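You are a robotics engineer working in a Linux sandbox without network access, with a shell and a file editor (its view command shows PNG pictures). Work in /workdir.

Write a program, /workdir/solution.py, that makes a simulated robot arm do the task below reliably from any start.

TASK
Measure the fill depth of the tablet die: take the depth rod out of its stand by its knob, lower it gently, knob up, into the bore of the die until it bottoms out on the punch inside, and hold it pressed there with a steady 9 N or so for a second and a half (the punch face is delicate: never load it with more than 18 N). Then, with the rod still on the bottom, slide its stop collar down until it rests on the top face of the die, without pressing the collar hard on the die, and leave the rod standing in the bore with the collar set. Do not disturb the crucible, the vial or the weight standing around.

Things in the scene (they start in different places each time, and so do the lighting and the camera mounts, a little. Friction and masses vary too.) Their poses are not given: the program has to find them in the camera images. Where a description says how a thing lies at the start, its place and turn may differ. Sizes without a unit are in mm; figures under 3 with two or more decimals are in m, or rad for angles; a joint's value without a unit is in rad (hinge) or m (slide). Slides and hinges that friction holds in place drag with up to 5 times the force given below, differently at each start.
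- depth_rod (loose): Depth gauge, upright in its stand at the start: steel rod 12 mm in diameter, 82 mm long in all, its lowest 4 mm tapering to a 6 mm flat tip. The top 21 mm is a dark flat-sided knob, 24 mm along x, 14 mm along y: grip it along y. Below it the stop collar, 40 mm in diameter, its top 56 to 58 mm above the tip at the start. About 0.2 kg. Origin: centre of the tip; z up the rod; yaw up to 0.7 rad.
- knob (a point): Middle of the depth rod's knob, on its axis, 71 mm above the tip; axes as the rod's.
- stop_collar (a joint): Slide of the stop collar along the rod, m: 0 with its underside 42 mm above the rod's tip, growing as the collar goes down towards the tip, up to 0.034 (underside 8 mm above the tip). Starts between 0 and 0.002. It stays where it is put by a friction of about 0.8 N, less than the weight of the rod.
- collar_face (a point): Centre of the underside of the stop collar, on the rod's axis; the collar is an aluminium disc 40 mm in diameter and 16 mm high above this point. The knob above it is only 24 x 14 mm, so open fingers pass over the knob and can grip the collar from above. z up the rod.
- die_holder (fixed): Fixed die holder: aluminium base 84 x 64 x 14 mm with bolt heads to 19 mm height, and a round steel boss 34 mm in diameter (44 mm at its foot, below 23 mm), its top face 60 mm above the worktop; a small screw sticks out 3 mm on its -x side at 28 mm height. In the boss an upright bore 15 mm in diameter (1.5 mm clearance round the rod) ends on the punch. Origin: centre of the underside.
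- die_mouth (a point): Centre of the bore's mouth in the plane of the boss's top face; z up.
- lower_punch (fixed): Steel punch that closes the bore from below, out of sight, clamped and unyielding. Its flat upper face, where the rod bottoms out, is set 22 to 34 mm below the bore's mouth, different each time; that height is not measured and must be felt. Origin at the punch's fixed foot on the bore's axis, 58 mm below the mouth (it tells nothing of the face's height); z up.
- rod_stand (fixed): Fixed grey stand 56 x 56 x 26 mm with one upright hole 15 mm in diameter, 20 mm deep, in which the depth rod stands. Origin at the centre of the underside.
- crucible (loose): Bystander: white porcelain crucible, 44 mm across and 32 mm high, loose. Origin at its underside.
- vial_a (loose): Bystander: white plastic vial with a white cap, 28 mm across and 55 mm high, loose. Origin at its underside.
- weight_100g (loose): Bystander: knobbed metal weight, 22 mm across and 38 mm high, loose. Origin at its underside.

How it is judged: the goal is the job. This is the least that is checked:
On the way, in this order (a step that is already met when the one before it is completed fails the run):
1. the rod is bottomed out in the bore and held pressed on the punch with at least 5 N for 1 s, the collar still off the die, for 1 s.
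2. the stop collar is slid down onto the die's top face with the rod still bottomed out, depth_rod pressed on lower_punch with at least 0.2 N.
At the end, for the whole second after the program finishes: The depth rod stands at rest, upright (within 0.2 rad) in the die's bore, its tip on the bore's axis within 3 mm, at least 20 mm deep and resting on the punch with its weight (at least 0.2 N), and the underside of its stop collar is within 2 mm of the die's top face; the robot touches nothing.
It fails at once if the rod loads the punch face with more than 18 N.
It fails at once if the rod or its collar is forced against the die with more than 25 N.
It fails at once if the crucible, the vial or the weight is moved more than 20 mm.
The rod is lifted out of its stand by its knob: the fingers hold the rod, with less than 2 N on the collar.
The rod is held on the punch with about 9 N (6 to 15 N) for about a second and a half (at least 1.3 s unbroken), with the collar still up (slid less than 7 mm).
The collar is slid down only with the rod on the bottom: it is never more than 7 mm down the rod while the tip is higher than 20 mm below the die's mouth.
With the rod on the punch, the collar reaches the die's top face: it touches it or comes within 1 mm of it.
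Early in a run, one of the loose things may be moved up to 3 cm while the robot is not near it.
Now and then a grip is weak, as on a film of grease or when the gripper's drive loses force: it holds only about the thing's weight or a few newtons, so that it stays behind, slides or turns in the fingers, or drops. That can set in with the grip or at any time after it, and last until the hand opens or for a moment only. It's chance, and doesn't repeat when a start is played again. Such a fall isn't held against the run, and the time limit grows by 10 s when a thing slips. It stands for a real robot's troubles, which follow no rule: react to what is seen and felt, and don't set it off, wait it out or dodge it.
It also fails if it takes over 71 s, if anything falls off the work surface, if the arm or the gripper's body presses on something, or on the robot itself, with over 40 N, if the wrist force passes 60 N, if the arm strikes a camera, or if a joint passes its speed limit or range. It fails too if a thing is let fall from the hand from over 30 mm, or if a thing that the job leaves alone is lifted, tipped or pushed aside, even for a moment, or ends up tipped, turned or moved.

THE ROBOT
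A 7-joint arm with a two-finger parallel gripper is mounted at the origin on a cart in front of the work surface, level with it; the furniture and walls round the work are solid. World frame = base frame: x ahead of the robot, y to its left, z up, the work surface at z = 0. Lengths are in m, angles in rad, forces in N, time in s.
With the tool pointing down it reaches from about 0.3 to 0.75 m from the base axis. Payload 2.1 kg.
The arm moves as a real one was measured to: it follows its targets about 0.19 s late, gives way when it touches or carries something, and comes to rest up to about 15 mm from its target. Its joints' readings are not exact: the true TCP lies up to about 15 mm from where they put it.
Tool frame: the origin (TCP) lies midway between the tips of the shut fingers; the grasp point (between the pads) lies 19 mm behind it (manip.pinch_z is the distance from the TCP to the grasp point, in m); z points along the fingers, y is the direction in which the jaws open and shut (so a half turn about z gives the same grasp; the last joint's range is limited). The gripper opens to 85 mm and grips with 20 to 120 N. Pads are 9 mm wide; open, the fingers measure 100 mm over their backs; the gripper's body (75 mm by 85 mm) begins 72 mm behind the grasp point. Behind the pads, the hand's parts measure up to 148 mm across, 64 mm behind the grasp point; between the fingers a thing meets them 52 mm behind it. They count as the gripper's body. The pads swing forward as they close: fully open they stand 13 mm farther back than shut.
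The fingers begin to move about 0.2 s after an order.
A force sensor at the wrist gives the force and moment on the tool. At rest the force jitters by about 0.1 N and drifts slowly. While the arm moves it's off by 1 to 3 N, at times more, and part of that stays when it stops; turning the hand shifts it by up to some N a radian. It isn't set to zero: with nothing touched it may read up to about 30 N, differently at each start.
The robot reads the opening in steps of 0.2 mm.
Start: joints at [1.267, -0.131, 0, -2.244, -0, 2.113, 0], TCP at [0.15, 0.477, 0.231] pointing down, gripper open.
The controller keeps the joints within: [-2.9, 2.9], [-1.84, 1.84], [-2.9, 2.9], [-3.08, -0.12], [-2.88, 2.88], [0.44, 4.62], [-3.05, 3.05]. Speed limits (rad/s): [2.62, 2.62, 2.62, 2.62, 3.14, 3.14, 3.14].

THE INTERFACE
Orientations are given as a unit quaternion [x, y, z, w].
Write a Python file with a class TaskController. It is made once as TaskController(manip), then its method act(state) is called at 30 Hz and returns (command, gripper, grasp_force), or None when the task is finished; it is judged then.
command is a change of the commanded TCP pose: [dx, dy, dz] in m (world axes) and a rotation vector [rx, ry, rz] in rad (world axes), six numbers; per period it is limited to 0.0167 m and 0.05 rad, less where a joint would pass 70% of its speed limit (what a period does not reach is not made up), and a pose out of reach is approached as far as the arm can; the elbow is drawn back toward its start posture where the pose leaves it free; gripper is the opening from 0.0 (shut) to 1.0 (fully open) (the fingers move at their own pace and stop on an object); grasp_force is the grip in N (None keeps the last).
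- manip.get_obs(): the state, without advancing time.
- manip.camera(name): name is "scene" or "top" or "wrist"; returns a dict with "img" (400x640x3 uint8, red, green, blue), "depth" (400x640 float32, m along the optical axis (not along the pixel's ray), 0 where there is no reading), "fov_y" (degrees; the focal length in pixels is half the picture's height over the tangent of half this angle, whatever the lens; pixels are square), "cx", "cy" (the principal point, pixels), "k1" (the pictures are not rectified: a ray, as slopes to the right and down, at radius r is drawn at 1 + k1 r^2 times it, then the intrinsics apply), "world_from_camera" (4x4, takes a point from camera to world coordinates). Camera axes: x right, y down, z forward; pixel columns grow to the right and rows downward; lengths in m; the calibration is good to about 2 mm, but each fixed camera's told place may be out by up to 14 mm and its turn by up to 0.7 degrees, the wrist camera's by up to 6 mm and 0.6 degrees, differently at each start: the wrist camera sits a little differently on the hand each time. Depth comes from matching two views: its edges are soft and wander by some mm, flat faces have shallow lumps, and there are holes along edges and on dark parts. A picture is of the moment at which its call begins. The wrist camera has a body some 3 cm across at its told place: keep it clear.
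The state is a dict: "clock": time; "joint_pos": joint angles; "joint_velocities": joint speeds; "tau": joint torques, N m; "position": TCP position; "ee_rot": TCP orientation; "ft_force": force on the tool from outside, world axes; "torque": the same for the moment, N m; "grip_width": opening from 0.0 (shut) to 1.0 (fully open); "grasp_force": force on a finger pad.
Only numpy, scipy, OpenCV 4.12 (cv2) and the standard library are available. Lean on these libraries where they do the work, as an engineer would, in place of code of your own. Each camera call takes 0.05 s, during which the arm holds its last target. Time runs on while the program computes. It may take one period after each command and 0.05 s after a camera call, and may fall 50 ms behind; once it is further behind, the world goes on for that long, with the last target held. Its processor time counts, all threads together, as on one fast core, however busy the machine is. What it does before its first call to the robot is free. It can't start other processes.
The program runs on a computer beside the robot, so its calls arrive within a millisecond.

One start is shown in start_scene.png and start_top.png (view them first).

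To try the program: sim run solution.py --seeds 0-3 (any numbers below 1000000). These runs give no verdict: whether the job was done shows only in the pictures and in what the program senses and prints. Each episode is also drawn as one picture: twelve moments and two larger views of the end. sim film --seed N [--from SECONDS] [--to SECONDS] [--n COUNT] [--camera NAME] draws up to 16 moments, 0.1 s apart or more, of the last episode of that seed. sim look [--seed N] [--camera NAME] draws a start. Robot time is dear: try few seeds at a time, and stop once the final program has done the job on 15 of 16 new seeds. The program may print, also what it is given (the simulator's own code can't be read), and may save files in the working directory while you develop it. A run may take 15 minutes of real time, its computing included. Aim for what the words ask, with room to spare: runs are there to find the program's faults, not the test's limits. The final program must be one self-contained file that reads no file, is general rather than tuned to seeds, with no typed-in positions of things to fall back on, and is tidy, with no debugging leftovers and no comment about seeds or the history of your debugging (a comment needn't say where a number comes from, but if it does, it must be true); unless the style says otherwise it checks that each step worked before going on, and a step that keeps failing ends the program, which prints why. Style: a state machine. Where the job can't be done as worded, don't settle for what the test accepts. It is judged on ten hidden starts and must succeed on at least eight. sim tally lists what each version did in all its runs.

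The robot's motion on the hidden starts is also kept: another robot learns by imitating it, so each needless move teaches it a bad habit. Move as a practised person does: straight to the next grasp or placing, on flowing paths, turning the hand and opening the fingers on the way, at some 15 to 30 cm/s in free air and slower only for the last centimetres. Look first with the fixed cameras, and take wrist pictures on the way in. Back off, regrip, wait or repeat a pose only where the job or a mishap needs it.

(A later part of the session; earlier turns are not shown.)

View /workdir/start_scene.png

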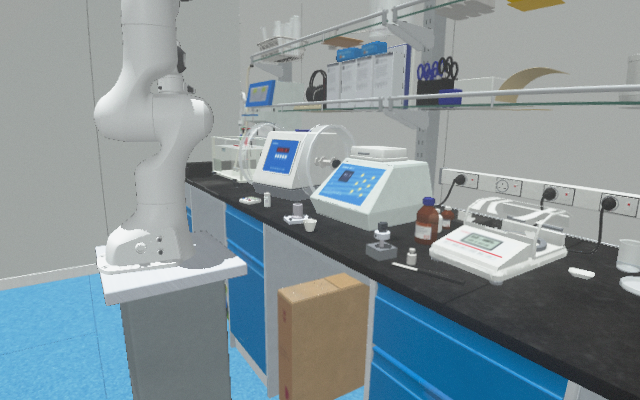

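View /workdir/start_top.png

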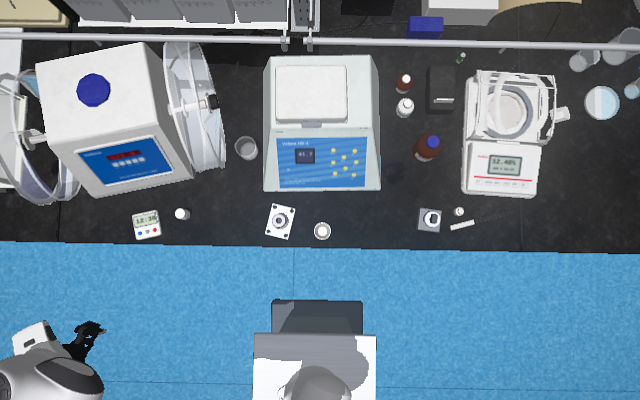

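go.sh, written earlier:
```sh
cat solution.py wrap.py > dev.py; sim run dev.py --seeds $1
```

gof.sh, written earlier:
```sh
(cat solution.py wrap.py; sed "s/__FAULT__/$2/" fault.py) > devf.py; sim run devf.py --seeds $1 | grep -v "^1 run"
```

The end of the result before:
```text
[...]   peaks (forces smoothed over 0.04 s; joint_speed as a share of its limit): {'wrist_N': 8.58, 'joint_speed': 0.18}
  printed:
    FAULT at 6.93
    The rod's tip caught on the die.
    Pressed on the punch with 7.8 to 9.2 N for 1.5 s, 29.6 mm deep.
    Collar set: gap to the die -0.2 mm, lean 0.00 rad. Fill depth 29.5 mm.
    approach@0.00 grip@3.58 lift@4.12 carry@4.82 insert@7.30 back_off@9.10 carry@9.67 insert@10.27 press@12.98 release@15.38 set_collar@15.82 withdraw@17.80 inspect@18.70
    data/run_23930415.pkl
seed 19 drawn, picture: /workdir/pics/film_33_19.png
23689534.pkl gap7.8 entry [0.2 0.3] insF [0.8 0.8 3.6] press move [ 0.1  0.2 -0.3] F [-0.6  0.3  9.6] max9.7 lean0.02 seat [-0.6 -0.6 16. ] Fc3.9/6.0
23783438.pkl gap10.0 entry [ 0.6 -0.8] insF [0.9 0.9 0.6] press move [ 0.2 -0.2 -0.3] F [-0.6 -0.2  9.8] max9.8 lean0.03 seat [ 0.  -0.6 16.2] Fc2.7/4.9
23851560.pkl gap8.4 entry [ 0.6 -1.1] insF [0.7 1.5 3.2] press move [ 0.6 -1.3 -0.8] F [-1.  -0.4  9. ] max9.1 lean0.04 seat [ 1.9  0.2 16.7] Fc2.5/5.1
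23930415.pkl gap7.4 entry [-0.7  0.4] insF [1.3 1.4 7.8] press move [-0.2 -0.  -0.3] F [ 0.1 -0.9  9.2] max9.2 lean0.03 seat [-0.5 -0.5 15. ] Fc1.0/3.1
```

```bash
cd /workdir; sed -n '/^# -* the job/,$p' solution.py; awk 'length>120{print FILENAME": "FNR": "length}' solution.py
```

```text
# ---------------------------------------------------------------- the job

GRIP_FORCE = 60.0
GRIP_DEPTH = 0.018          # of the fingertips below the knob's top
WIDE, NARROW = 0.044, 0.024     # openings: to pass over the knob, and to push on the collar beside it
TRAVEL_SPEED = 0.28
CARRY_HEIGHT = 0.090        # of the rod's tip over the worktop
PRESS_FORCE, PRESS_TIME = 9.0, 1.5
ROD_WEIGHT = 2.0
TIME_LIMIT, SLIP_ALLOWANCE = 69.0, 10.0


class JobFailed(Exception):
    pass


class TaskController:
    """State machine: each state is a method that steers the arm for a period and may name the next state.

    survey > approach > grip > straighten > lift > carry > insert > press > release > set_collar >
    withdraw > inspect
    """

    def __init__(self, manip):
        self.manip = manip
        self.state, self.entered, self.fresh = self.survey, 0.0, True
        self.arm = None
        self.opening = FULL_OPENING
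        self.tries = {}
        self.time_limit = TIME_LIMIT
        self.last_picture = -1.0
        self.worktop = 0.0
        self.knob, self.knob_yaw, self.knob_seen = None, 0.0, False     # centre of the knob's top
        self.rod_axis = UP
        self.collar_drop = ROD_LENGTH - COLLAR_TOP                      # knob's top to collar's top
        self.mouth, self.mouth_seen = None, False
        self.rod_in_die = False
        self.recent = deque(maxlen=30)      # clock, TCP height, opening, force

    def act(self, state):
        self.obs = state
        try:
            if self.arm is None:
                self.start()
            self.view = self.take_picture() if self.picture_due(state["clock"]) else None
            self.sense()
            if self.arm.clock > self.time_limit:
                raise JobFailed("out of time")
            while (following := self.state()) is not None:
                if following == self.finished:
                    return None
                self.state, self.entered, self.fresh = following, self.arm.clock, True
                self.arm.clear_orders()
            self.fresh = False
        except JobFailed as failure:
            print(f"Stopped in '{self.state.__name__}': {failure}.")
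            return None
        return self.arm.command(self.picture_due(self.arm.clock + DT)), self.opening / FULL_OPENING, GRIP_FORCE

    # ------------------------------------------------------------ sensing

    def start(self):
        self.arm = Arm(self.obs)
        shot = self.manip.camera("wrist")
        self.lens = Lens(shot)
        self.told_mount = np.linalg.inv(pose_of(self.obs)) @ shot["world_from_camera"]
        self.mount = calibrate_mount(shot, self.lens, self.told_mount)
        while self.mount is None:
            self.count_try("finding the fingertips in the wrist picture")
            self.mount = calibrate_mount(self.manip.camera("wrist"), self.lens, self.told_mount)

    def sense(self):
        self.arm.sense(self.obs)
        self.width = self.obs["grip_width"] * FULL_OPENING
        self.recent.append(np.r_[self.arm.clock, self.arm.position[2], self.width, self.obs["ft_force"]])
        self.force = self.past(0.04)[:, 3:].mean(axis=0)

    def past(self, seconds):
        samples = np.array(self.recent)
        return samples[samples[:, 0] >= self.arm.clock - seconds]

    def picture_due(self, clock):
        period = {self.approach: 0.3, self.lift: 0.15, self.carry: 0.3, self.insert: 0.4,
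                  self.set_collar: 0.3,
                  self.inspect: 0.1, self.check_grip: 0.1, self.put_back: 0.15}.get(self.state)
        if period is None:
            return False
        if self.state == self.approach and np.linalg.norm(self.knob[:2] - self.arm.position[:2]) > 0.25:
            return False
        return clock - self.last_picture >= period + 0.15 * (np.linalg.norm(self.arm.velocity[:2]) > 0.2)

    def take_picture(self):
        self.last_picture = self.obs["clock"]
        shot = self.manip.camera("wrist")
        hand = shot["world_from_camera"] @ np.linalg.inv(self.told_mount)
        view = WristView(shot, self.lens, hand, self.mount, self.arm.level)
        self.obs = self.manip.get_obs()
        if view.worktop is None:
            return None
        self.arm.level, self.worktop = view.level, view.worktop
        return view

    def track_knob(self):
        if self.rod_in_die:
            collar = self.view.find_collar(self.knob - self.collar_drop * self.rod_axis, 0.015)
        else:
            guess = [*self.knob[:2], self.worktop + STAND_FLOOR + COLLAR_TOP]
            collar = self.view.find_face(COLLAR_FACE, guess, 0.02 if self.knob_seen else 0.05, 0.005, may_lean=True)
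        if collar is None or collar.seen < 0.3:
            return
        axis = collar.normal if np.linalg.norm(collar.normal[:2]) > 0.05 else UP
        # A fall down the bore can jolt the collar along the rod.
        for jolt in (0.0, 0.006, 0.012, 0.018) if self.rod_in_die and not self.knob_seen else (0.0,):
            knob = self.view.find_face(KNOB_FACE, collar.centre + (self.collar_drop + jolt) * axis, 0.005, normal=axis)
            if knob is not None and knob.seen > 0.5:
                break
        else:
            return
        drop = (knob.centre - collar.centre) @ axis
        top = (knob.centre + collar.centre + drop * axis) / 2
        share = 0.7 if self.knob_seen and np.linalg.norm(top - self.knob) < 0.004 else 1.0
        self.knob += share * (top - self.knob)
        self.knob_yaw += share * (knob.yaw - self.knob_yaw)
        self.collar_drop += share * (drop - self.collar_drop)
        self.rod_axis, self.knob_seen = axis, True

    def track_mouth(self):
        guess = [*self.mouth[:2], self.worktop + DIE_TOP]
        face = self.view.find_face(DIE_FACE, guess, 0.015 if self.mouth_seen else 0.05)
        if face is not None and face.seen > (0.28 if self.mouth_seen else 0.5):
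            self.mouth += (min(1.5 * face.seen, 0.9) if self.mouth_seen else 1.0) * (face.centre - self.mouth)
            self.mouth_seen = True

    def rod_is_held(self):
        """Follow the rod's place in the hand; False once it has left the fingers."""
        if self.view:
            hand = self.view.hand
            collar = self.view.find_collar(transform(hand, self.held_collar), 0.008)
            self.misses = self.misses + 1 if collar is None else 0
            if collar is not None:
                seen, axis = transform(np.linalg.inv(hand), collar.centre), -collar.normal @ hand[:3, :3]
                self.held_collar += [0.6, 0.6, 1.0] * (seen - self.held_collar)
                if abs(axis[0] - self.held_axis[0]) > 0.04:
                    self.held_axis = axis * [1, 0, 1]
        return self.misses < 2 and self.width > 0.007

    @property
    def tip_offset(self):
        """From the TCP to the held rod's tip, in world axes."""
        return self.arm.turn.apply(self.held_collar + (ROD_LENGTH - self.collar_drop) * self.held_axis)

    @property
    def tip_depth(self):
        """Of the held rod's tip below the die's mouth."""
        return self.mouth[2] - self.arm.position[2] - self.tip_offset[2]

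    @property
    def slid(self):
        """How far the rod has slid out of the fingers since the grip (negative: into them)."""
        return self.held_collar[2] - self.gap_at_grip

    @property
    def load(self):
        return self.force - self.tare

    @property
    def elapsed(self):
        return self.arm.clock - self.entered

    # ------------------------------------------------------------ shared by the states

    def count_try(self, what, most=4):
        self.tries[what] = self.tries.get(what, 0) + 1
        if self.tries[what] > most:
            raise JobFailed(f"{what} keeps failing")

    def within(self, seconds, complaint):
        if self.elapsed > seconds:
            raise JobFailed(complaint)

    def note_slip(self, where):
        print(f"The rod slipped in the fingers {where}.")
        self.time_limit = TIME_LIMIT + SLIP_ALLOWANCE

    def hold_rod_upright(self):
        """Tip the hand against any turn of the rod in the fingers; returns the TCP-to-tip offset then."""
        level_hand = pointing_down(self.arm.ref[3])
        tilt = limited(np.cross(level_hand.apply(self.held_axis), -UP), 0.4)
        self.arm.tip(tilt)
        to_tip = self.held_collar + (ROD_LENGTH - self.collar_drop) * self.held_axis
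        return (Rotation.from_rotvec(tilt) * level_hand).apply(to_tip)

    def side_push(self):
        """The sideways force beyond what the sensor's noise can explain."""
        return self.load[:2] - limited(self.load[:2], 1.0)

    def yield_sideways(self):
        """Keep the hand at its station, but let a sideways force shift where that is."""
        self.station += 0.0015 * self.side_push() * self.arm.dt
        self.arm.glide(self.station, 0.03)

    def lost_at_die(self, where):
        self.note_slip(where)
        self.rod_in_die, self.rod_axis, self.knob_yaw = True, UP, self.arm.ref[3]
        self.knob = self.mouth + (ROD_LENGTH - (MIN_FILL + MAX_FILL) / 2) * UP
        return self.let_go

    def lost_on_the_way(self):
        """A rod that left the fingers over the die or the stand may have dropped into its hole."""
        here = self.arm.position[:2]
        if np.linalg.norm(here - self.mouth[:2]) < 0.015:
            return self.lost_at_die("over the die")
        self.note_slip("on the way")
        if np.linalg.norm(here - self.socket) > 0.05:
            raise JobFailed("the rod fell on the worktop and cannot be stood up again by this program")
        return self.let_go

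    # ------------------------------------------------------------ the usual course

    def survey(self):
        overview = Overview(self.manip.camera("top"))
        rod = overview.find(Overview.ROD)
        die = overview.find(Overview.DIE, away_from=rod)
        if rod is None or die is None:
            self.count_try("finding the rod and the die with the top camera")
            return None
        self.knob, self.knob_yaw = np.r_[rod, STAND_FLOOR + ROD_LENGTH], overview.knob_yaw(rod)
        self.mouth = np.r_[die, DIE_TOP]
        return self.approach

    def approach(self):
        """Swing to the knob and sink over it as the hand comes into line."""
        arm = self.arm
        self.opening = WIDE
        if self.view:
            self.track_knob()
            if not self.rod_in_die:
                self.track_mouth()
        goal, tilt = self.knob - GRIP_DEPTH * self.rod_axis, np.cross(UP, self.rod_axis)
        gap = goal - arm.position
        if self.fresh:
            self.funnel = ([0.007, 0.016, 0.06, max(np.linalg.norm(gap[:2]), 0.1)],
                           [0.0, 0.034, 0.06, max(-gap[2], 0.06)])
            self.free_force = self.force[2]
        self.within(10.0, "the hand did not reach the knob" if self.knob_seen else "the knob is not in sight")
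        if arm.position[2] > self.knob[2] + 0.01:
            self.free_force += (self.force[2] - self.free_force) * arm.dt / 0.3
        elif self.force[2] - self.free_force > 6.0:
            return self.rise_clear
        off_line = np.linalg.norm(goal[:2] - arm.heading_for[:2]) + 0.03 * abs(self.knob_yaw - arm.ref[3])
        astride = arm.position[2] < self.knob[2] - 0.005 and off_line < 0.016
        rise = 0.0 if astride else np.interp(off_line, *self.funnel)
        if not self.knob_seen:
            rise = max(rise, 0.06)
        arm.glide(goal, TRAVEL_SPEED if not astride else 0.04, heading_round_base(arm.ref[:2], goal[:2]))
        arm.climb(goal[2] + rise, 0.15)
        arm.spin(self.knob_yaw)
        arm.tip(tilt)
        turned = np.linalg.norm(np.r_[self.knob_yaw, tilt[:2]] - arm.ref[3:]) < 0.05
        if self.knob_seen and turned and np.linalg.norm(gap[:2]) < 0.002 and -0.003 < gap[2] < 0.0015:
            return self.grip

    def grip(self):
        arm = self.arm
        self.opening = 0.0
        if self.width > 0.02:
            goal = self.knob - GRIP_DEPTH * self.rod_axis
            arm.glide(goal, 0.03)
            arm.climb(goal[2], 0.03)
        if self.elapsed < 0.4 or np.ptp(self.past(0.07)[:, 2]) > 0.0003 or self.width > WIDE - 0.004:
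            self.within(2.0, "the fingers did not close")
            return None
        if not KNOB_SIZE[1] - 0.0055 < self.width < KNOB_SIZE[1] + 0.002:     # the pads give a little
            print(f"The fingers closed to {self.width * 1e3:.1f} mm, not on the knob's flats.")
            return self.let_go
        to_hand = arm.turn.inv()
        self.held_collar = to_hand.apply(self.knob - self.collar_drop * self.rod_axis - arm.position) * [1, 0, 1]
        self.held_axis = to_hand.apply(-self.rod_axis) * [1, 0, 1]
        self.gap_at_grip, self.misses = self.held_collar[2], 0
        hole = self.mouth if self.rod_in_die else self.knob - (ROD_LENGTH - 0.012) * self.rod_axis
        self.socket, self.grip_height = hole[:2].copy(), arm.position[2]
        return self.straighten

    def straighten(self):
        """Bring the rod upright if it leaned in its hole."""
        arm = self.arm
        self.station = self.socket - self.hold_rod_upright()[:2]
        arm.glide(self.station, 0.02)
        arm.sink(0.0)
        self.within(3.0, "the leaning rod would not come upright")
        lean = np.linalg.norm(arm.turn.apply(self.held_axis)[:2])
        if lean < (0.03 if self.fresh or self.elapsed > 1.5 else 0.012):
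            return self.insert if self.rod_in_die else self.lift

    def lift(self):
        """Draw the rod straight up out of its stand, and see that it comes along."""
        arm = self.arm
        if self.fresh:
            self.seen_risen = 0.0
        if not self.rod_is_held() or self.misses or self.slid > 0.004:
            self.note_slip("at the stand")
            return self.put_back
        self.within(4.0, "the rod did not come out of its stand")
        risen = arm.position[2] - self.grip_height
        if self.view:
            self.seen_risen = self.view.tcp[2] - self.grip_height
        arm.glide(self.station, 0.03)
        arm.climb(self.worktop + CARRY_HEIGHT - self.tip_offset[2], 0.06 if self.seen_risen < 0.005 else 0.15)
        if risen - self.slid > 0.022 and self.seen_risen > 0.005:
            return self.carry

    def carry(self):
        """Bring the rod's tip over the bore and down to its mouth."""
        arm = self.arm
        if self.fresh:
            self.tare = self.force.copy()
            # The held collar hides what lies ahead of the hand, so the die is kept abeam or behind.
            to_die = self.mouth[:2] - arm.position[:2]
            abeam = np.arctan2(-to_die[0] * np.sign(to_die[1]), abs(to_die[1]))
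            hidden = np.linalg.norm(to_die) > 0.05 and to_die @ [np.cos(arm.ref[3]), np.sin(arm.ref[3])] > 0
            self.carry_yaw = np.clip(abeam, -0.7, 0.7) if hidden else arm.ref[3]
        if not self.rod_is_held():
            return self.lost_on_the_way()
        if self.view:
            self.track_mouth()
        self.within(10.0, "the rod did not reach the bore" if self.mouth_seen else "the die is not in sight")
        self.tare += (self.force - self.tare) * arm.dt / 0.3
        goal = self.mouth - self.hold_rod_upright()
        off_line = np.linalg.norm(goal[:2] - arm.heading_for[:2]) if self.mouth_seen else np.inf
        rise = np.interp(off_line, [0.004, 0.012, 0.05], [0.003, 0.014, CARRY_HEIGHT - DIE_TOP])
        arm.glide(goal, TRAVEL_SPEED)
        arm.climb(goal[2] + rise, 0.15)
        arm.spin(self.carry_yaw, 0.8)
        miss = np.linalg.norm((arm.position + self.tip_offset - self.mouth)[:2])
        if miss < 0.0025 and off_line < 0.003 and self.tip_depth > -0.010:
            self.station = goal[:2]
            return self.insert

    def insert(self):
        """Lower the rod down the bore until it is felt to bottom out."""
        arm = self.arm
        if self.fresh:
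            self.last_free = arm.clock
        if not self.rod_is_held():
            return self.lost_at_die("over the die")
        depth, load = self.tip_depth, self.load[2]
        near_bottom = depth > MIN_FILL - 0.004
        if near_bottom and self.slid < -0.003:
            return self.lost_at_die("in the bore")
        if near_bottom and load > 2.0:
            return self.press
        if depth > MAX_FILL + 0.006:
            raise JobFailed("no bottom was felt in the bore")
        self.within(10.0, "the rod did not bottom out")
        if load < 3.0:
            self.last_free = arm.clock
        elif arm.clock - self.last_free > 1.0 or load > 12.0:
            return self.back_off
        if not near_bottom and abs(load) < 1.5:
            self.tare += self.load * [depth < 0, depth < 0, 1] * arm.dt / 0.5
        upright_tip = self.hold_rod_upright()
        if depth < 0.0:
            if self.view:
                self.track_mouth()
            self.station = (self.mouth - upright_tip)[:2]
        self.yield_sideways()
        arm.sink(np.interp(depth, [0.012, 0.018], [0.018, 0.011]) * np.clip((6.0 - load) / 4.0, 0.0, 1.0))

    def press(self):
        """Hold the rod on the punch with a steady force."""
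        arm = self.arm
        if self.fresh:
            self.bottom, self.pressed = arm.position[2], []
            jolted = self.collar_drop - (ROD_LENGTH - COLLAR_TOP)
            if jolted > 0.005:
                print(f"The collar has been jolted {jolted * 1e3:.0f} mm down the rod before the press.")
        load = self.load[2]
        if self.bottom - arm.position[2] > 0.0025:
            return self.check_grip
        self.within(8.0, "the force on the punch did not steady")
        if abs(load - PRESS_FORCE) < (2.8 if self.pressed else 1.2):
            self.pressed.append((arm.clock, load))
        else:
            self.pressed = []
        arm.lean(np.r_[1.5 * self.side_push(), np.clip(2.8 * (load - PRESS_FORCE), -15.0, 30.0)])
        if self.pressed and arm.clock - self.pressed[0][0] >= PRESS_TIME:
            loads = np.array(self.pressed)[:, 1]
            print(f"Pressed on the punch with {loads.min():.1f} to {loads.max():.1f} N for {PRESS_TIME} s, "
                  f"{self.tip_depth * 1e3:.1f} mm deep.")
            return self.release

    def release(self):
        """Ease off, then open just enough to clear the knob; the fingertips stay over the collar."""
        arm = self.arm
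        if self.fresh:
            self.rod_in_die = True
            self.knob = arm.position + self.tip_offset + ROD_LENGTH * UP
        arm.lean(limited(-12.0 * arm.preload, 35.0))
        if self.elapsed > 0.15:
            self.opening = NARROW
        self.within(2.0, "the fingers did not open")
        if self.width > KNOB_SIZE[1] + 0.003:
            self.tare[2] += ROD_WEIGHT
            arm.preload[:] = 0.0
            self.station = self.mouth[:2] + limited(self.station - self.mouth[:2], 0.0015)
            return self.set_collar

    def set_collar(self):
        """Push the collar down with the fingertips until the die stops it, keeping the rod upright."""
        arm = self.arm
        if self.fresh:
            self.drag, self.rod_lean, self.seated_since = [], 0.0, None
        self.opening = NARROW
        to_go = arm.position[2] - self.mouth[2] - COLLAR_THICKNESS
        if self.view:
            collar = self.view.find_collar(np.r_[self.mouth[:2], self.view.tcp[2] - 0.003], 0.01)
            if collar is not None:
                self.rod_lean = np.linalg.norm(collar.normal[:2])
                touching = self.view.tcp[2] - collar.centre[2] < 0.002 + 0.015 * self.rod_lean
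                if touching and self.rod_lean > 0.03:
                    self.station = self.view.tcp[:2] - 0.04 * collar.normal[:2]
        load = self.past(0.1)[:, 5].mean() - self.tare[2]
        sinking = np.ptp(self.past(0.2)[:, 1]) > 0.0003
        if sinking and 0.002 < to_go < 0.006:
            self.drag.append(load)
        drag_known = self.drag and to_go < 0.003 and "setting the collar" not in self.tries
        seating_load = min(np.median(self.drag) + 1.7, 6.5) if drag_known else 7.0
        if self.seated_since is None and ((load > seating_load and not sinking) or load > 10.0):
            self.seated_since = arm.clock
        if self.seated_since is not None and (self.rod_lean < 0.04 or arm.clock - self.seated_since > 2.5):
            return self.withdraw
        if to_go < -0.006:
            raise JobFailed("the fingers missed the collar")
        self.within(12.0, "the collar did not reach the die")
        self.yield_sideways()
        arm.tip(np.zeros(2))
        if self.seated_since is None:
            arm.sink(np.interp(to_go, [0.003, 0.009], [0.008, 0.018]))
        else:
            arm.sink(np.clip(0.003 * (seating_load - load), -0.01, 0.008))

    def withdraw(self):
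        arm = self.arm
        if self.fresh:
            arm.relax()
        self.opening = WIDE
        clear = self.knob[2] + 0.03
        arm.glide(self.station, 0.02)
        arm.climb(clear, 0.15 if self.elapsed > 0.3 else 0.04)
        self.within(4.0, "the hand did not come clear of the rod")
        if arm.position[2] > clear - 0.006:
            return self.inspect

    def inspect(self):
        """Read the collar's height and the fill depth from a wrist picture."""
        self.within(2.0, "the rod cannot be seen in the die")
        if not self.view:
            return None
        die_top = self.worktop + DIE_TOP
        collar = self.view.find_collar(np.r_[self.mouth[:2], die_top + COLLAR_THICKNESS], 0.01)
        knob = collar and self.view.find_face(KNOB_FACE, self.knob, 0.015, normal=collar.normal)
        if knob is None:
            return None
        gap = collar.centre[2] - COLLAR_THICKNESS - die_top
        if gap > 0.001:
            print(f"The collar is still {gap * 1e3:.1f} mm above the die.")
            self.count_try("setting the collar", most=2)
            self.station, self.knob_yaw = collar.centre[:2].copy(), knob.yaw
            return self.return_to_collar
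        depth = die_top + ROD_LENGTH - knob.centre[2]
        print(f"Collar set: gap to the die {gap * 1e3:+.1f} mm, lean {np.linalg.norm(collar.normal[:2]):.2f} rad. "
              f"Fill depth {depth * 1e3:.1f} mm.")
        return self.finished

    def finished(self):
        """End state."""

    # ------------------------------------------------------------ mishaps

    def let_go(self):
        """Open the hand where it is, to take the knob again."""
        if self.fresh:
            self.count_try("gripping the knob")
            self.arm.relax()
            self.knob_seen = False
        self.opening = WIDE
        self.within(2.0, "the fingers did not open")
        if self.width > WIDE - 0.003:
            return self.approach

    def put_back(self):
        """Lower a slipping rod until it stands in its stand again, or has left the fingers."""
        arm = self.arm
        if self.fresh:
            arm.relax()
        held = self.rod_is_held() and not self.misses and self.slid < GRIP_DEPTH - 0.003
        aloft = arm.position[2] - self.grip_height - self.slid
        blocked = self.past(0.1)[:, 5].mean() - self.free_force > 4.0
        arm.glide(self.station, 0.03)
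        arm.sink(0.025 if self.elapsed > 0.3 else 0.0)
        if not held or blocked or self.elapsed > 3.0 or (self.view and self.elapsed > 0.3 and aloft < 0.004):
            return self.let_go

    def rise_clear(self):
        """A finger came down on the rod: rise and look again."""
        if self.fresh:
            print("A finger touched the rod on the way in.")
            self.count_try("getting over the knob")
            self.arm.relax()
            self.knob_seen = False
        self.arm.climb(self.knob[2] + 0.03, 0.1)
        self.within(3.0, "the hand did not come clear of the rod")
        if self.arm.position[2] > self.knob[2] + 0.02:
            return self.approach

    def back_off(self):
        """The tip is caught at the mouth: rise until the die shows again and aim afresh."""
        if self.fresh:
            print("The rod's tip caught on the die.")
            self.count_try("entering the bore")
            self.arm.relax()
        self.arm.climb(self.mouth[2] + 0.03 - self.tip_offset[2], 0.1)
        self.within(3.0, "the rod is stuck in the die")
        if self.tip_depth < -0.022:
            return self.carry

    def check_grip(self):
        """The hand sank under load: either the rod slides in the fingers or this was not the bottom."""
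        if self.fresh:
            self.arm.relax()
            self.slid_before = self.slid
        if not self.view and self.elapsed < 0.5:
            return None
        if self.rod_is_held() and not self.misses and self.slid > self.slid_before - 0.0015:
            self.count_try("bottoming out")
            return self.insert
        return self.lost_at_die("while pressing")

    def return_to_collar(self):
        arm = self.arm
        astride = arm.position[2] < self.knob[2]
        in_line = np.linalg.norm(self.station - arm.position[:2]) < 0.004 and abs(self.knob_yaw - arm.ref[3]) < 0.1
        arm.glide(self.station, 0.05)
        arm.spin(self.knob_yaw)
        arm.climb(self.knob[2] + (-0.015 if in_line or astride else 0.01), 0.08)
        self.within(5.0, "the hand did not get back over the collar")
        if arm.position[2] < self.knob[2] - 0.006:
            return self.set_collar
```

```bash
cd /workdir; python3 - <<'E'
s=open('solution.py').read()
def rep(a,b,n=1):
    global s
    assert s.count(a)==n,(a,s.count(a))
    s=s.replace(a,b)
def swap(start,end,new):
    global s
    a=s.index(start);b=s.index(end,a)
    s=s[:a]+new+s[b:]
swap("GRIP_FORCE = 60.0","\n\nclass JobFailed",'''GRIP_FORCE = 60.0
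GRIP_DEPTH = 0.019          # of the fingertips below the knob's top
WIDE = 0.044                # opening with which the fingers pass over the knob
NARROW = 0.024              # opening with which they push on the collar beside the knob
TRAVEL_SPEED = 0.28
CARRY_HEIGHT = 0.090        # of the rod's tip over the worktop
PRESS_FORCE, PRESS_TIME = 9.0, 1.5
ROD_WEIGHT = 2.0
TIME_LIMIT, SLIP_ALLOWANCE = 69.0, 10.0
''')
swap("    def __init__(self, manip):","    def act(",'''    def __init__(self, manip):
        self.manip = manip
        self.state, self.entered, self.fresh = self.survey, 0.0, True    # fresh: in a state's first period
        self.picture_periods = {self.approach: 0.3, self.lift: 0.15, self.carry: 0.3, self.insert: 0.4,
                                self.set_collar: 0.3, self.inspect: 0.1, self.put_back: 0.15, self.check_grip: 0.1}
        self.tries = {}
        self.time_limit = TIME_LIMIT
        self.arm = None
        self.opening = FULL_OPENING
        self.station = None                 # the place over which the TCP is kept while it works in a hole
        self.recent = deque(maxlen=30)      # clock, TCP height, opening, force
        self.tare = None                    # the force read with the rod hanging free
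        self.last_picture = -1.0
        self.worktop = 0.0
        self.mouth, self.mouth_seen = None, False
        self.knob, self.knob_yaw, self.knob_seen = None, 0.0, False     # centre of the knob's top
        self.rod_axis, self.rod_in_die = UP, False
        self.collar_drop = ROD_LENGTH - COLLAR_TOP                      # knob's top to collar's top
        self.held_collar = self.held_axis = None                        # the gripped rod, in the tool frame

''')
swap("        period = {self.approach","        if period is None","        period = self.picture_periods.get(self.state)\n")
rep("self.knob, 0.015, normal=collar.normal)","self.knob, 0.015, 0.006, collar.normal)")
rep("    def survey(self):\n",'    def survey(self):\n        """Find the rod and the die roughly, with the top camera."""\n')
rep("    def grip(self):\n",'    def grip(self):\n        """Close on the knob and check by the opening that its flats are held."""\n')
rep("    def withdraw(self):\n",'    def withdraw(self):\n        """Rise off the collar and clear of the knob, opening on the way."""\n')
rep("    def return_to_collar(self):\n",'    def return_to_collar(self):\n        """Come down astride the knob for another push."""\n')
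rep('''        if self.view:
            collar = self.view.find_collar(np.r_[self.mouth[:2], self.view.tcp[2] - 0.003], 0.01)
            if collar is not None:
                self.rod_lean = np.linalg.norm(collar.normal[:2])
                touching = self.view.tcp[2] - collar.centre[2] < 0.002 + 0.015 * self.rod_lean
                if touching and self.rod_lean > 0.03:
                    self.station = self.view.tcp[:2] - 0.04 * collar.normal[:2]
''','''        if self.view:
            self.right_free_rod()
''')
rep('''    def lost_at_die(self, where):
''','''    def right_free_rod(self):
        """If the released rod leans, shift the station so the fingertips draw its collar upright."""
        collar = self.view.find_collar(np.r_[self.mouth[:2], self.view.tcp[2] - 0.003], 0.01)
        if collar is None:
            return
        self.rod_lean = np.linalg.norm(collar.normal[:2])
        touching = self.view.tcp[2] - collar.centre[2] < 0.002 + 0.015 * self.rod_lean
        if touching and self.rod_lean > 0.03:
            self.station = self.view.tcp[:2] - 0.04 * collar.normal[:2]

    def lost_at_die(self, where):
        """The rod is loose in the bore: expect its knob there and take it again."""
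''')
open('solution.py','w').write(s)
E
awk 'length>120{print FNR": "length}' solution.py; sim run solution.py --seeds 100-107
```

```text
seed 100: ran (17.56 s, 0.06 s of it while the program computed)
  peaks (forces smoothed over 0.04 s; joint_speed as a share of its limit): {'wrist_N': 7.06, 'joint_speed': 0.49}
  printed:
    Pressed on the punch with 7.8 to 9.5 N for 1.5 s, 27.0 mm deep.
    Collar set: gap to the die +0.1 mm, lean 0.01 rad. Fill depth 26.4 mm.
seed 101: ran (15.9 s, 0.08 s of it while the program computed)
  peaks (forces smoothed over 0.04 s; joint_speed as a share of its limit): {'wrist_N': 6.89, 'joint_speed': 0.27}
  printed:
    Pressed on the punch with 7.9 to 9.0 N for 1.5 s, 28.3 mm deep.
    Collar set: gap to the die +0.0 mm, lean 0.00 rad. Fill depth 28.3 mm.
seed 102: ran (15.92 s)
  peaks (forces smoothed over 0.04 s; joint_speed as a share of its limit): {'wrist_N': 6.46, 'joint_speed': 0.4}
  printed:
    Pressed on the punch with 7.9 to 9.0 N for 1.5 s, 24.9 mm deep.
    Collar set: gap to the die +0.1 mm, lean 0.01 rad. Fill depth 24.8 mm.
seed 103: ran (16.12 s, 0.05 s of it while the program computed)
  peaks (forces smoothed over 0.04 s; joint_speed as a share of its limit): {'wrist_N': 7.15, 'joint_speed': 0.47}
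  printed:
    Pressed on the punch with 8.3 to 9.3 N for 1.5 s, 29.2 mm deep.
    Collar set: gap to the die +0.0 mm, lean 0.00 rad. Fill depth 28.8 mm.
seed 104: ran (16.18 s, 0.07 s of it while the program computed)
  peaks (forces smoothed over 0.04 s; joint_speed as a share of its limit): {'wrist_N': 6.48, 'joint_speed': 0.21}
  printed:
    Pressed on the punch with 7.8 to 9.0 N for 1.5 s, 25.1 mm deep.
    Collar set: gap to the die +0.3 mm, lean 0.01 rad. Fill depth 24.9 mm.
seed 105: ran (18.65 s, 0.17 s of it while the program computed)
  peaks (forces smoothed over 0.04 s; joint_speed as a share of its limit): {'wrist_N': 8.49, 'joint_speed': 0.3}
  printed:
    Pressed on the punch with 7.9 to 10.6 N for 1.5 s, 32.0 mm deep.
    Collar set: gap to the die -0.2 mm, lean 0.01 rad. Fill depth 32.0 mm.
seed 106: ran (15.48 s, 0.17 s of it while the program computed)
  peaks (forces smoothed over 0.04 s; joint_speed as a share of its limit): {'wrist_N': 6.82, 'joint_speed': 0.23}
  printed:
    Pressed on the punch with 7.9 to 9.0 N for 1.5 s, 22.8 mm deep.
    Collar set: gap to the die +0.2 mm, lean 0.00 rad. Fill depth 22.3 mm.
seed 107: ran (17.57 s, 0.07 s of it while the program computed)
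  peaks (forces smoothed over 0.04 s; joint_speed as a share of its limit): {'wrist_N': 6.86, 'joint_speed': 0.26}
  printed:
    Pressed on the punch with 7.8 to 9.0 N for 1.5 s, 34.1 mm deep.
    Collar set: gap to the die +0.0 mm, lean 0.00 rad. Fill depth 33.7 mm.
seed 100 drawn, picture: /workdir/pics/film_41_100.png
seed 101 drawn, picture: /workdir/pics/film_41_101.png
seed 102 drawn, picture: /workdir/pics/film_41_102.png
seed 103 drawn, picture: /workdir/pics/film_41_103.png
seed 104 drawn, picture: /workdir/pics/film_41_104.png
seed 105 drawn, picture: /workdir/pics/film_41_105.png
seed 106 drawn, picture: /workdir/pics/film_41_106.png
seed 107 drawn, picture: /workdir/pics/film_41_107.png
8 run
```

```bash
cd /workdir; sim run solution.py --seeds 108-115; sim film --seed 102 --from 6 --to 15 --n 12 --camera wrist
```

View /workdir/pics/film_41_105.png

```text
seed 108: ran (17.51 s, 0.11 s of it while the program computed)
  peaks (forces smoothed over 0.04 s; joint_speed as a share of its limit): {'wrist_N': 6.31, 'joint_speed': 0.26}
  printed:
    Pressed on the punch with 7.9 to 9.0 N for 1.5 s, 29.6 mm deep.
    Collar set: gap to the die -0.1 mm, lean 0.00 rad. Fill depth 29.2 mm.
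seed 109: ran (15.89 s, 0.11 s of it while the program computed)
  peaks (forces smoothed over 0.04 s; joint_speed as a share of its limit): {'wrist_N': 6.63, 'joint_speed': 0.21}
  printed:
    Pressed on the punch with 7.8 to 9.0 N for 1.5 s, 26.4 mm deep.
    Collar set: gap to the die -0.0 mm, lean 0.01 rad. Fill depth 26.1 mm.
seed 110: ran (15.73 s, 0.07 s of it while the program computed)
  peaks (forces smoothed over 0.04 s; joint_speed as a share of its limit): {'wrist_N': 6.77, 'joint_speed': 0.18}
  printed:
    Pressed on the punch with 7.9 to 9.0 N for 1.5 s, 33.4 mm deep.
    Collar set: gap to the die +0.2 mm, lean 0.00 rad. Fill depth 33.0 mm.
seed 111: ran (18.0 s, 0.07 s of it while the program computed)
  peaks (forces smoothed over 0.04 s; joint_speed as a share of its limit): {'wrist_N': 6.3, 'joint_speed': 0.25}
  printed:
    Pressed on the punch with 7.9 to 9.0 N for 1.5 s, 33.5 mm deep.
    Collar set: gap to the die +0.1 mm, lean 0.01 rad. Fill depth 33.1 mm.
seed 112: ran (17.82 s)
  peaks (forces smoothed over 0.04 s; joint_speed as a share of its limit): {'wrist_N': 7.49, 'joint_speed': 0.24}
  printed:
    Pressed on the punch with 7.9 to 9.8 N for 1.5 s, 23.0 mm deep.
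    Collar set: gap to the die -0.1 mm, lean 0.00 rad. Fill depth 22.7 mm.
seed 113: ran (16.72 s)
  peaks (forces smoothed over 0.04 s; joint_speed as a share of its limit): {'wrist_N': 6.66, 'joint_speed': 0.48}
  printed:
    Pressed on the punch with 7.8 to 9.0 N for 1.5 s, 31.2 mm deep.
    Collar set: gap to the die +0.0 mm, lean 0.01 rad. Fill depth 30.9 mm.
seed 114: ran (15.99 s, 0.07 s of it while the program computed)
  peaks (forces smoothed over 0.04 s; joint_speed as a share of its limit): {'wrist_N': 6.29, 'joint_speed': 0.21}
  printed:
    Pressed on the punch with 8.1 to 9.0 N for 1.5 s, 27.5 mm deep.
    Collar set: gap to the die +0.3 mm, lean 0.00 rad. Fill depth 27.2 mm.
seed 115: ran (15.72 s, 0.07 s of it while the program computed)
  peaks (forces smoothed over 0.04 s; joint_speed as a share of its limit): {'wrist_N': 7.22, 'joint_speed': 0.22}
  printed:
    Pressed on the punch with 7.9 to 9.0 N for 1.5 s, 28.7 mm deep.
    Collar set: gap to the die +0.0 mm, lean 0.00 rad. Fill depth 28.7 mm.
seed 108 drawn, picture: /workdir/pics/film_49_108.png
seed 109 drawn, picture: /workdir/pics/film_49_109.png
seed 110 drawn, picture: /workdir/pics/film_49_110.png
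seed 111 drawn, picture: /workdir/pics/film_49_111.png
seed 112 drawn, picture: /workdir/pics/film_49_112.png
seed 113 drawn, picture: /workdir/pics/film_49_113.png
seed 114 drawn, picture: /workdir/pics/film_49_114.png
seed 115 drawn, picture: /workdir/pics/film_49_115.png
8 run
picture: /workdir/pics/part_1_102.png
```

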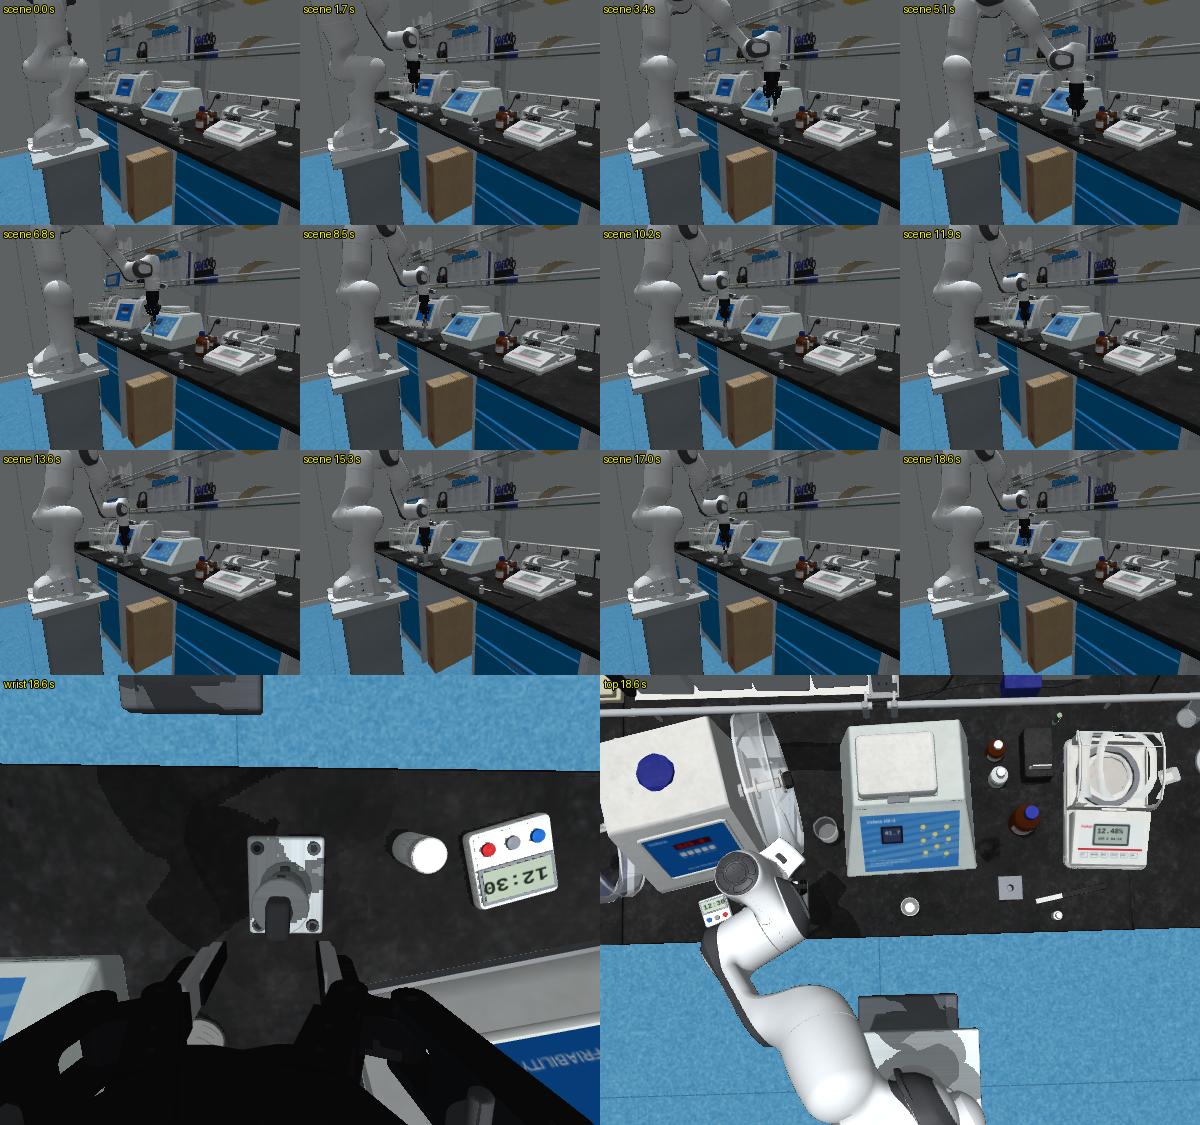

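View /workdir/pics/part_1_102.png

```bash
cd /workdir; sim tally; grep -nE "open\(|pickle|seed|^import|^from" solution.py; wc -l solution.py; mkdir -p dev && mv probe.py util.py v.py coarse.py head.py body.py ex.py caltest.py wrap.py go.sh gof.sh pl.py an.py ident.py id2.py armsim.py tune.py tune2.py arm.npy fault.py dev.py devf.py st.py a*.png b*.png c.png data dev/; rm -rf __pycache__; ls
```

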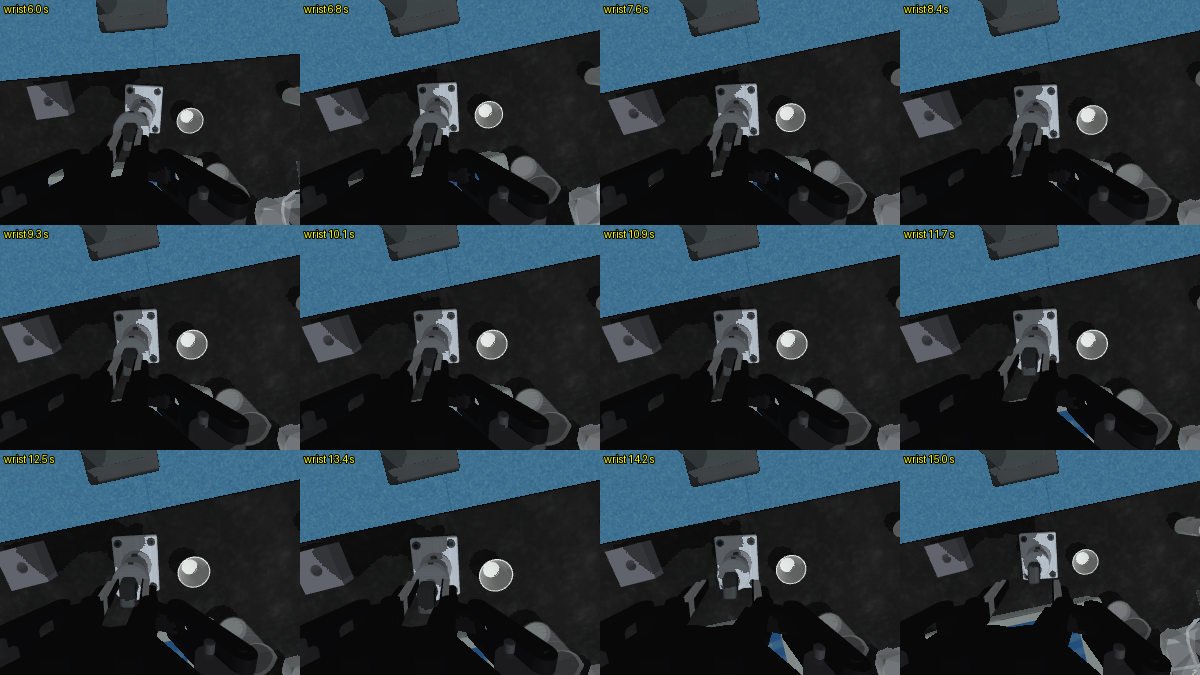

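```text
versions 1-3: 8 runs
version 4, dev.py: 2 runs, on seeds 0-1; peak wrist force 10 N, highest fall 0 mm, largest shift of a thing to be left alone 0 mm
version 5, dev.py: 3 runs, on seeds 0-2; peak wrist force 9 N, highest fall 0 mm, largest shift of a thing to be left alone 0 mm
version 6, dev.py: 8 runs, on seeds 10-17; peak wrist force 9 N, highest fall 0 mm, largest shift of a thing to be left alone 0 mm
version 7, devf.py: 1 runs, on seeds 11; peak wrist force 23 N, highest fall 0 mm, largest shift of a thing to be left alone 0 mm
version 8, devf.py: 1 runs, on seeds 12; peak wrist force 8 N, highest fall 0 mm, largest shift of a thing to be left alone 0 mm
version 9, devf.py: 1 runs, on seeds 13; peak wrist force 8 N, highest fall 8 mm, largest shift of a thing to be left alone 0 mm
version 10, dev.py: 5 runs, on seeds 10,18-21; peak wrist force 9 N, highest fall 0 mm, largest shift of a thing to be left alone 0 mm
version 11, devf.py: 1 runs, on seeds 11; peak wrist force 8 N, highest fall 0 mm, largest shift of a thing to be left alone 0 mm
version 12, devf.py: 1 runs, on seeds 18; peak wrist force 8 N, highest fall 0 mm, largest shift of a thing to be left alone 0 mm
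version 13, devf.py: 1 runs, on seeds 12; peak wrist force 7 N, highest fall 0 mm, largest shift of a thing to be left alone 0 mm
version 14, devf.py: 1 runs, on seeds 19; peak wrist force 9 N, highest fall 0 mm, largest shift of a thing to be left alone 0 mm
version 15, solution.py as it stands: 16 runs, on seeds 100-115; peak wrist force 8 N, highest fall 0 mm, largest shift of a thing to be left alone 0 mm
2:from collections import deque, namedtuple
4:import cv2
5:import numpy as np
6:from scipy import ndimage
7:from scipy.spatial.transform import Rotation
1009 solution.py
dev
pics
solution.py
start_scene.png
start_top.png
```

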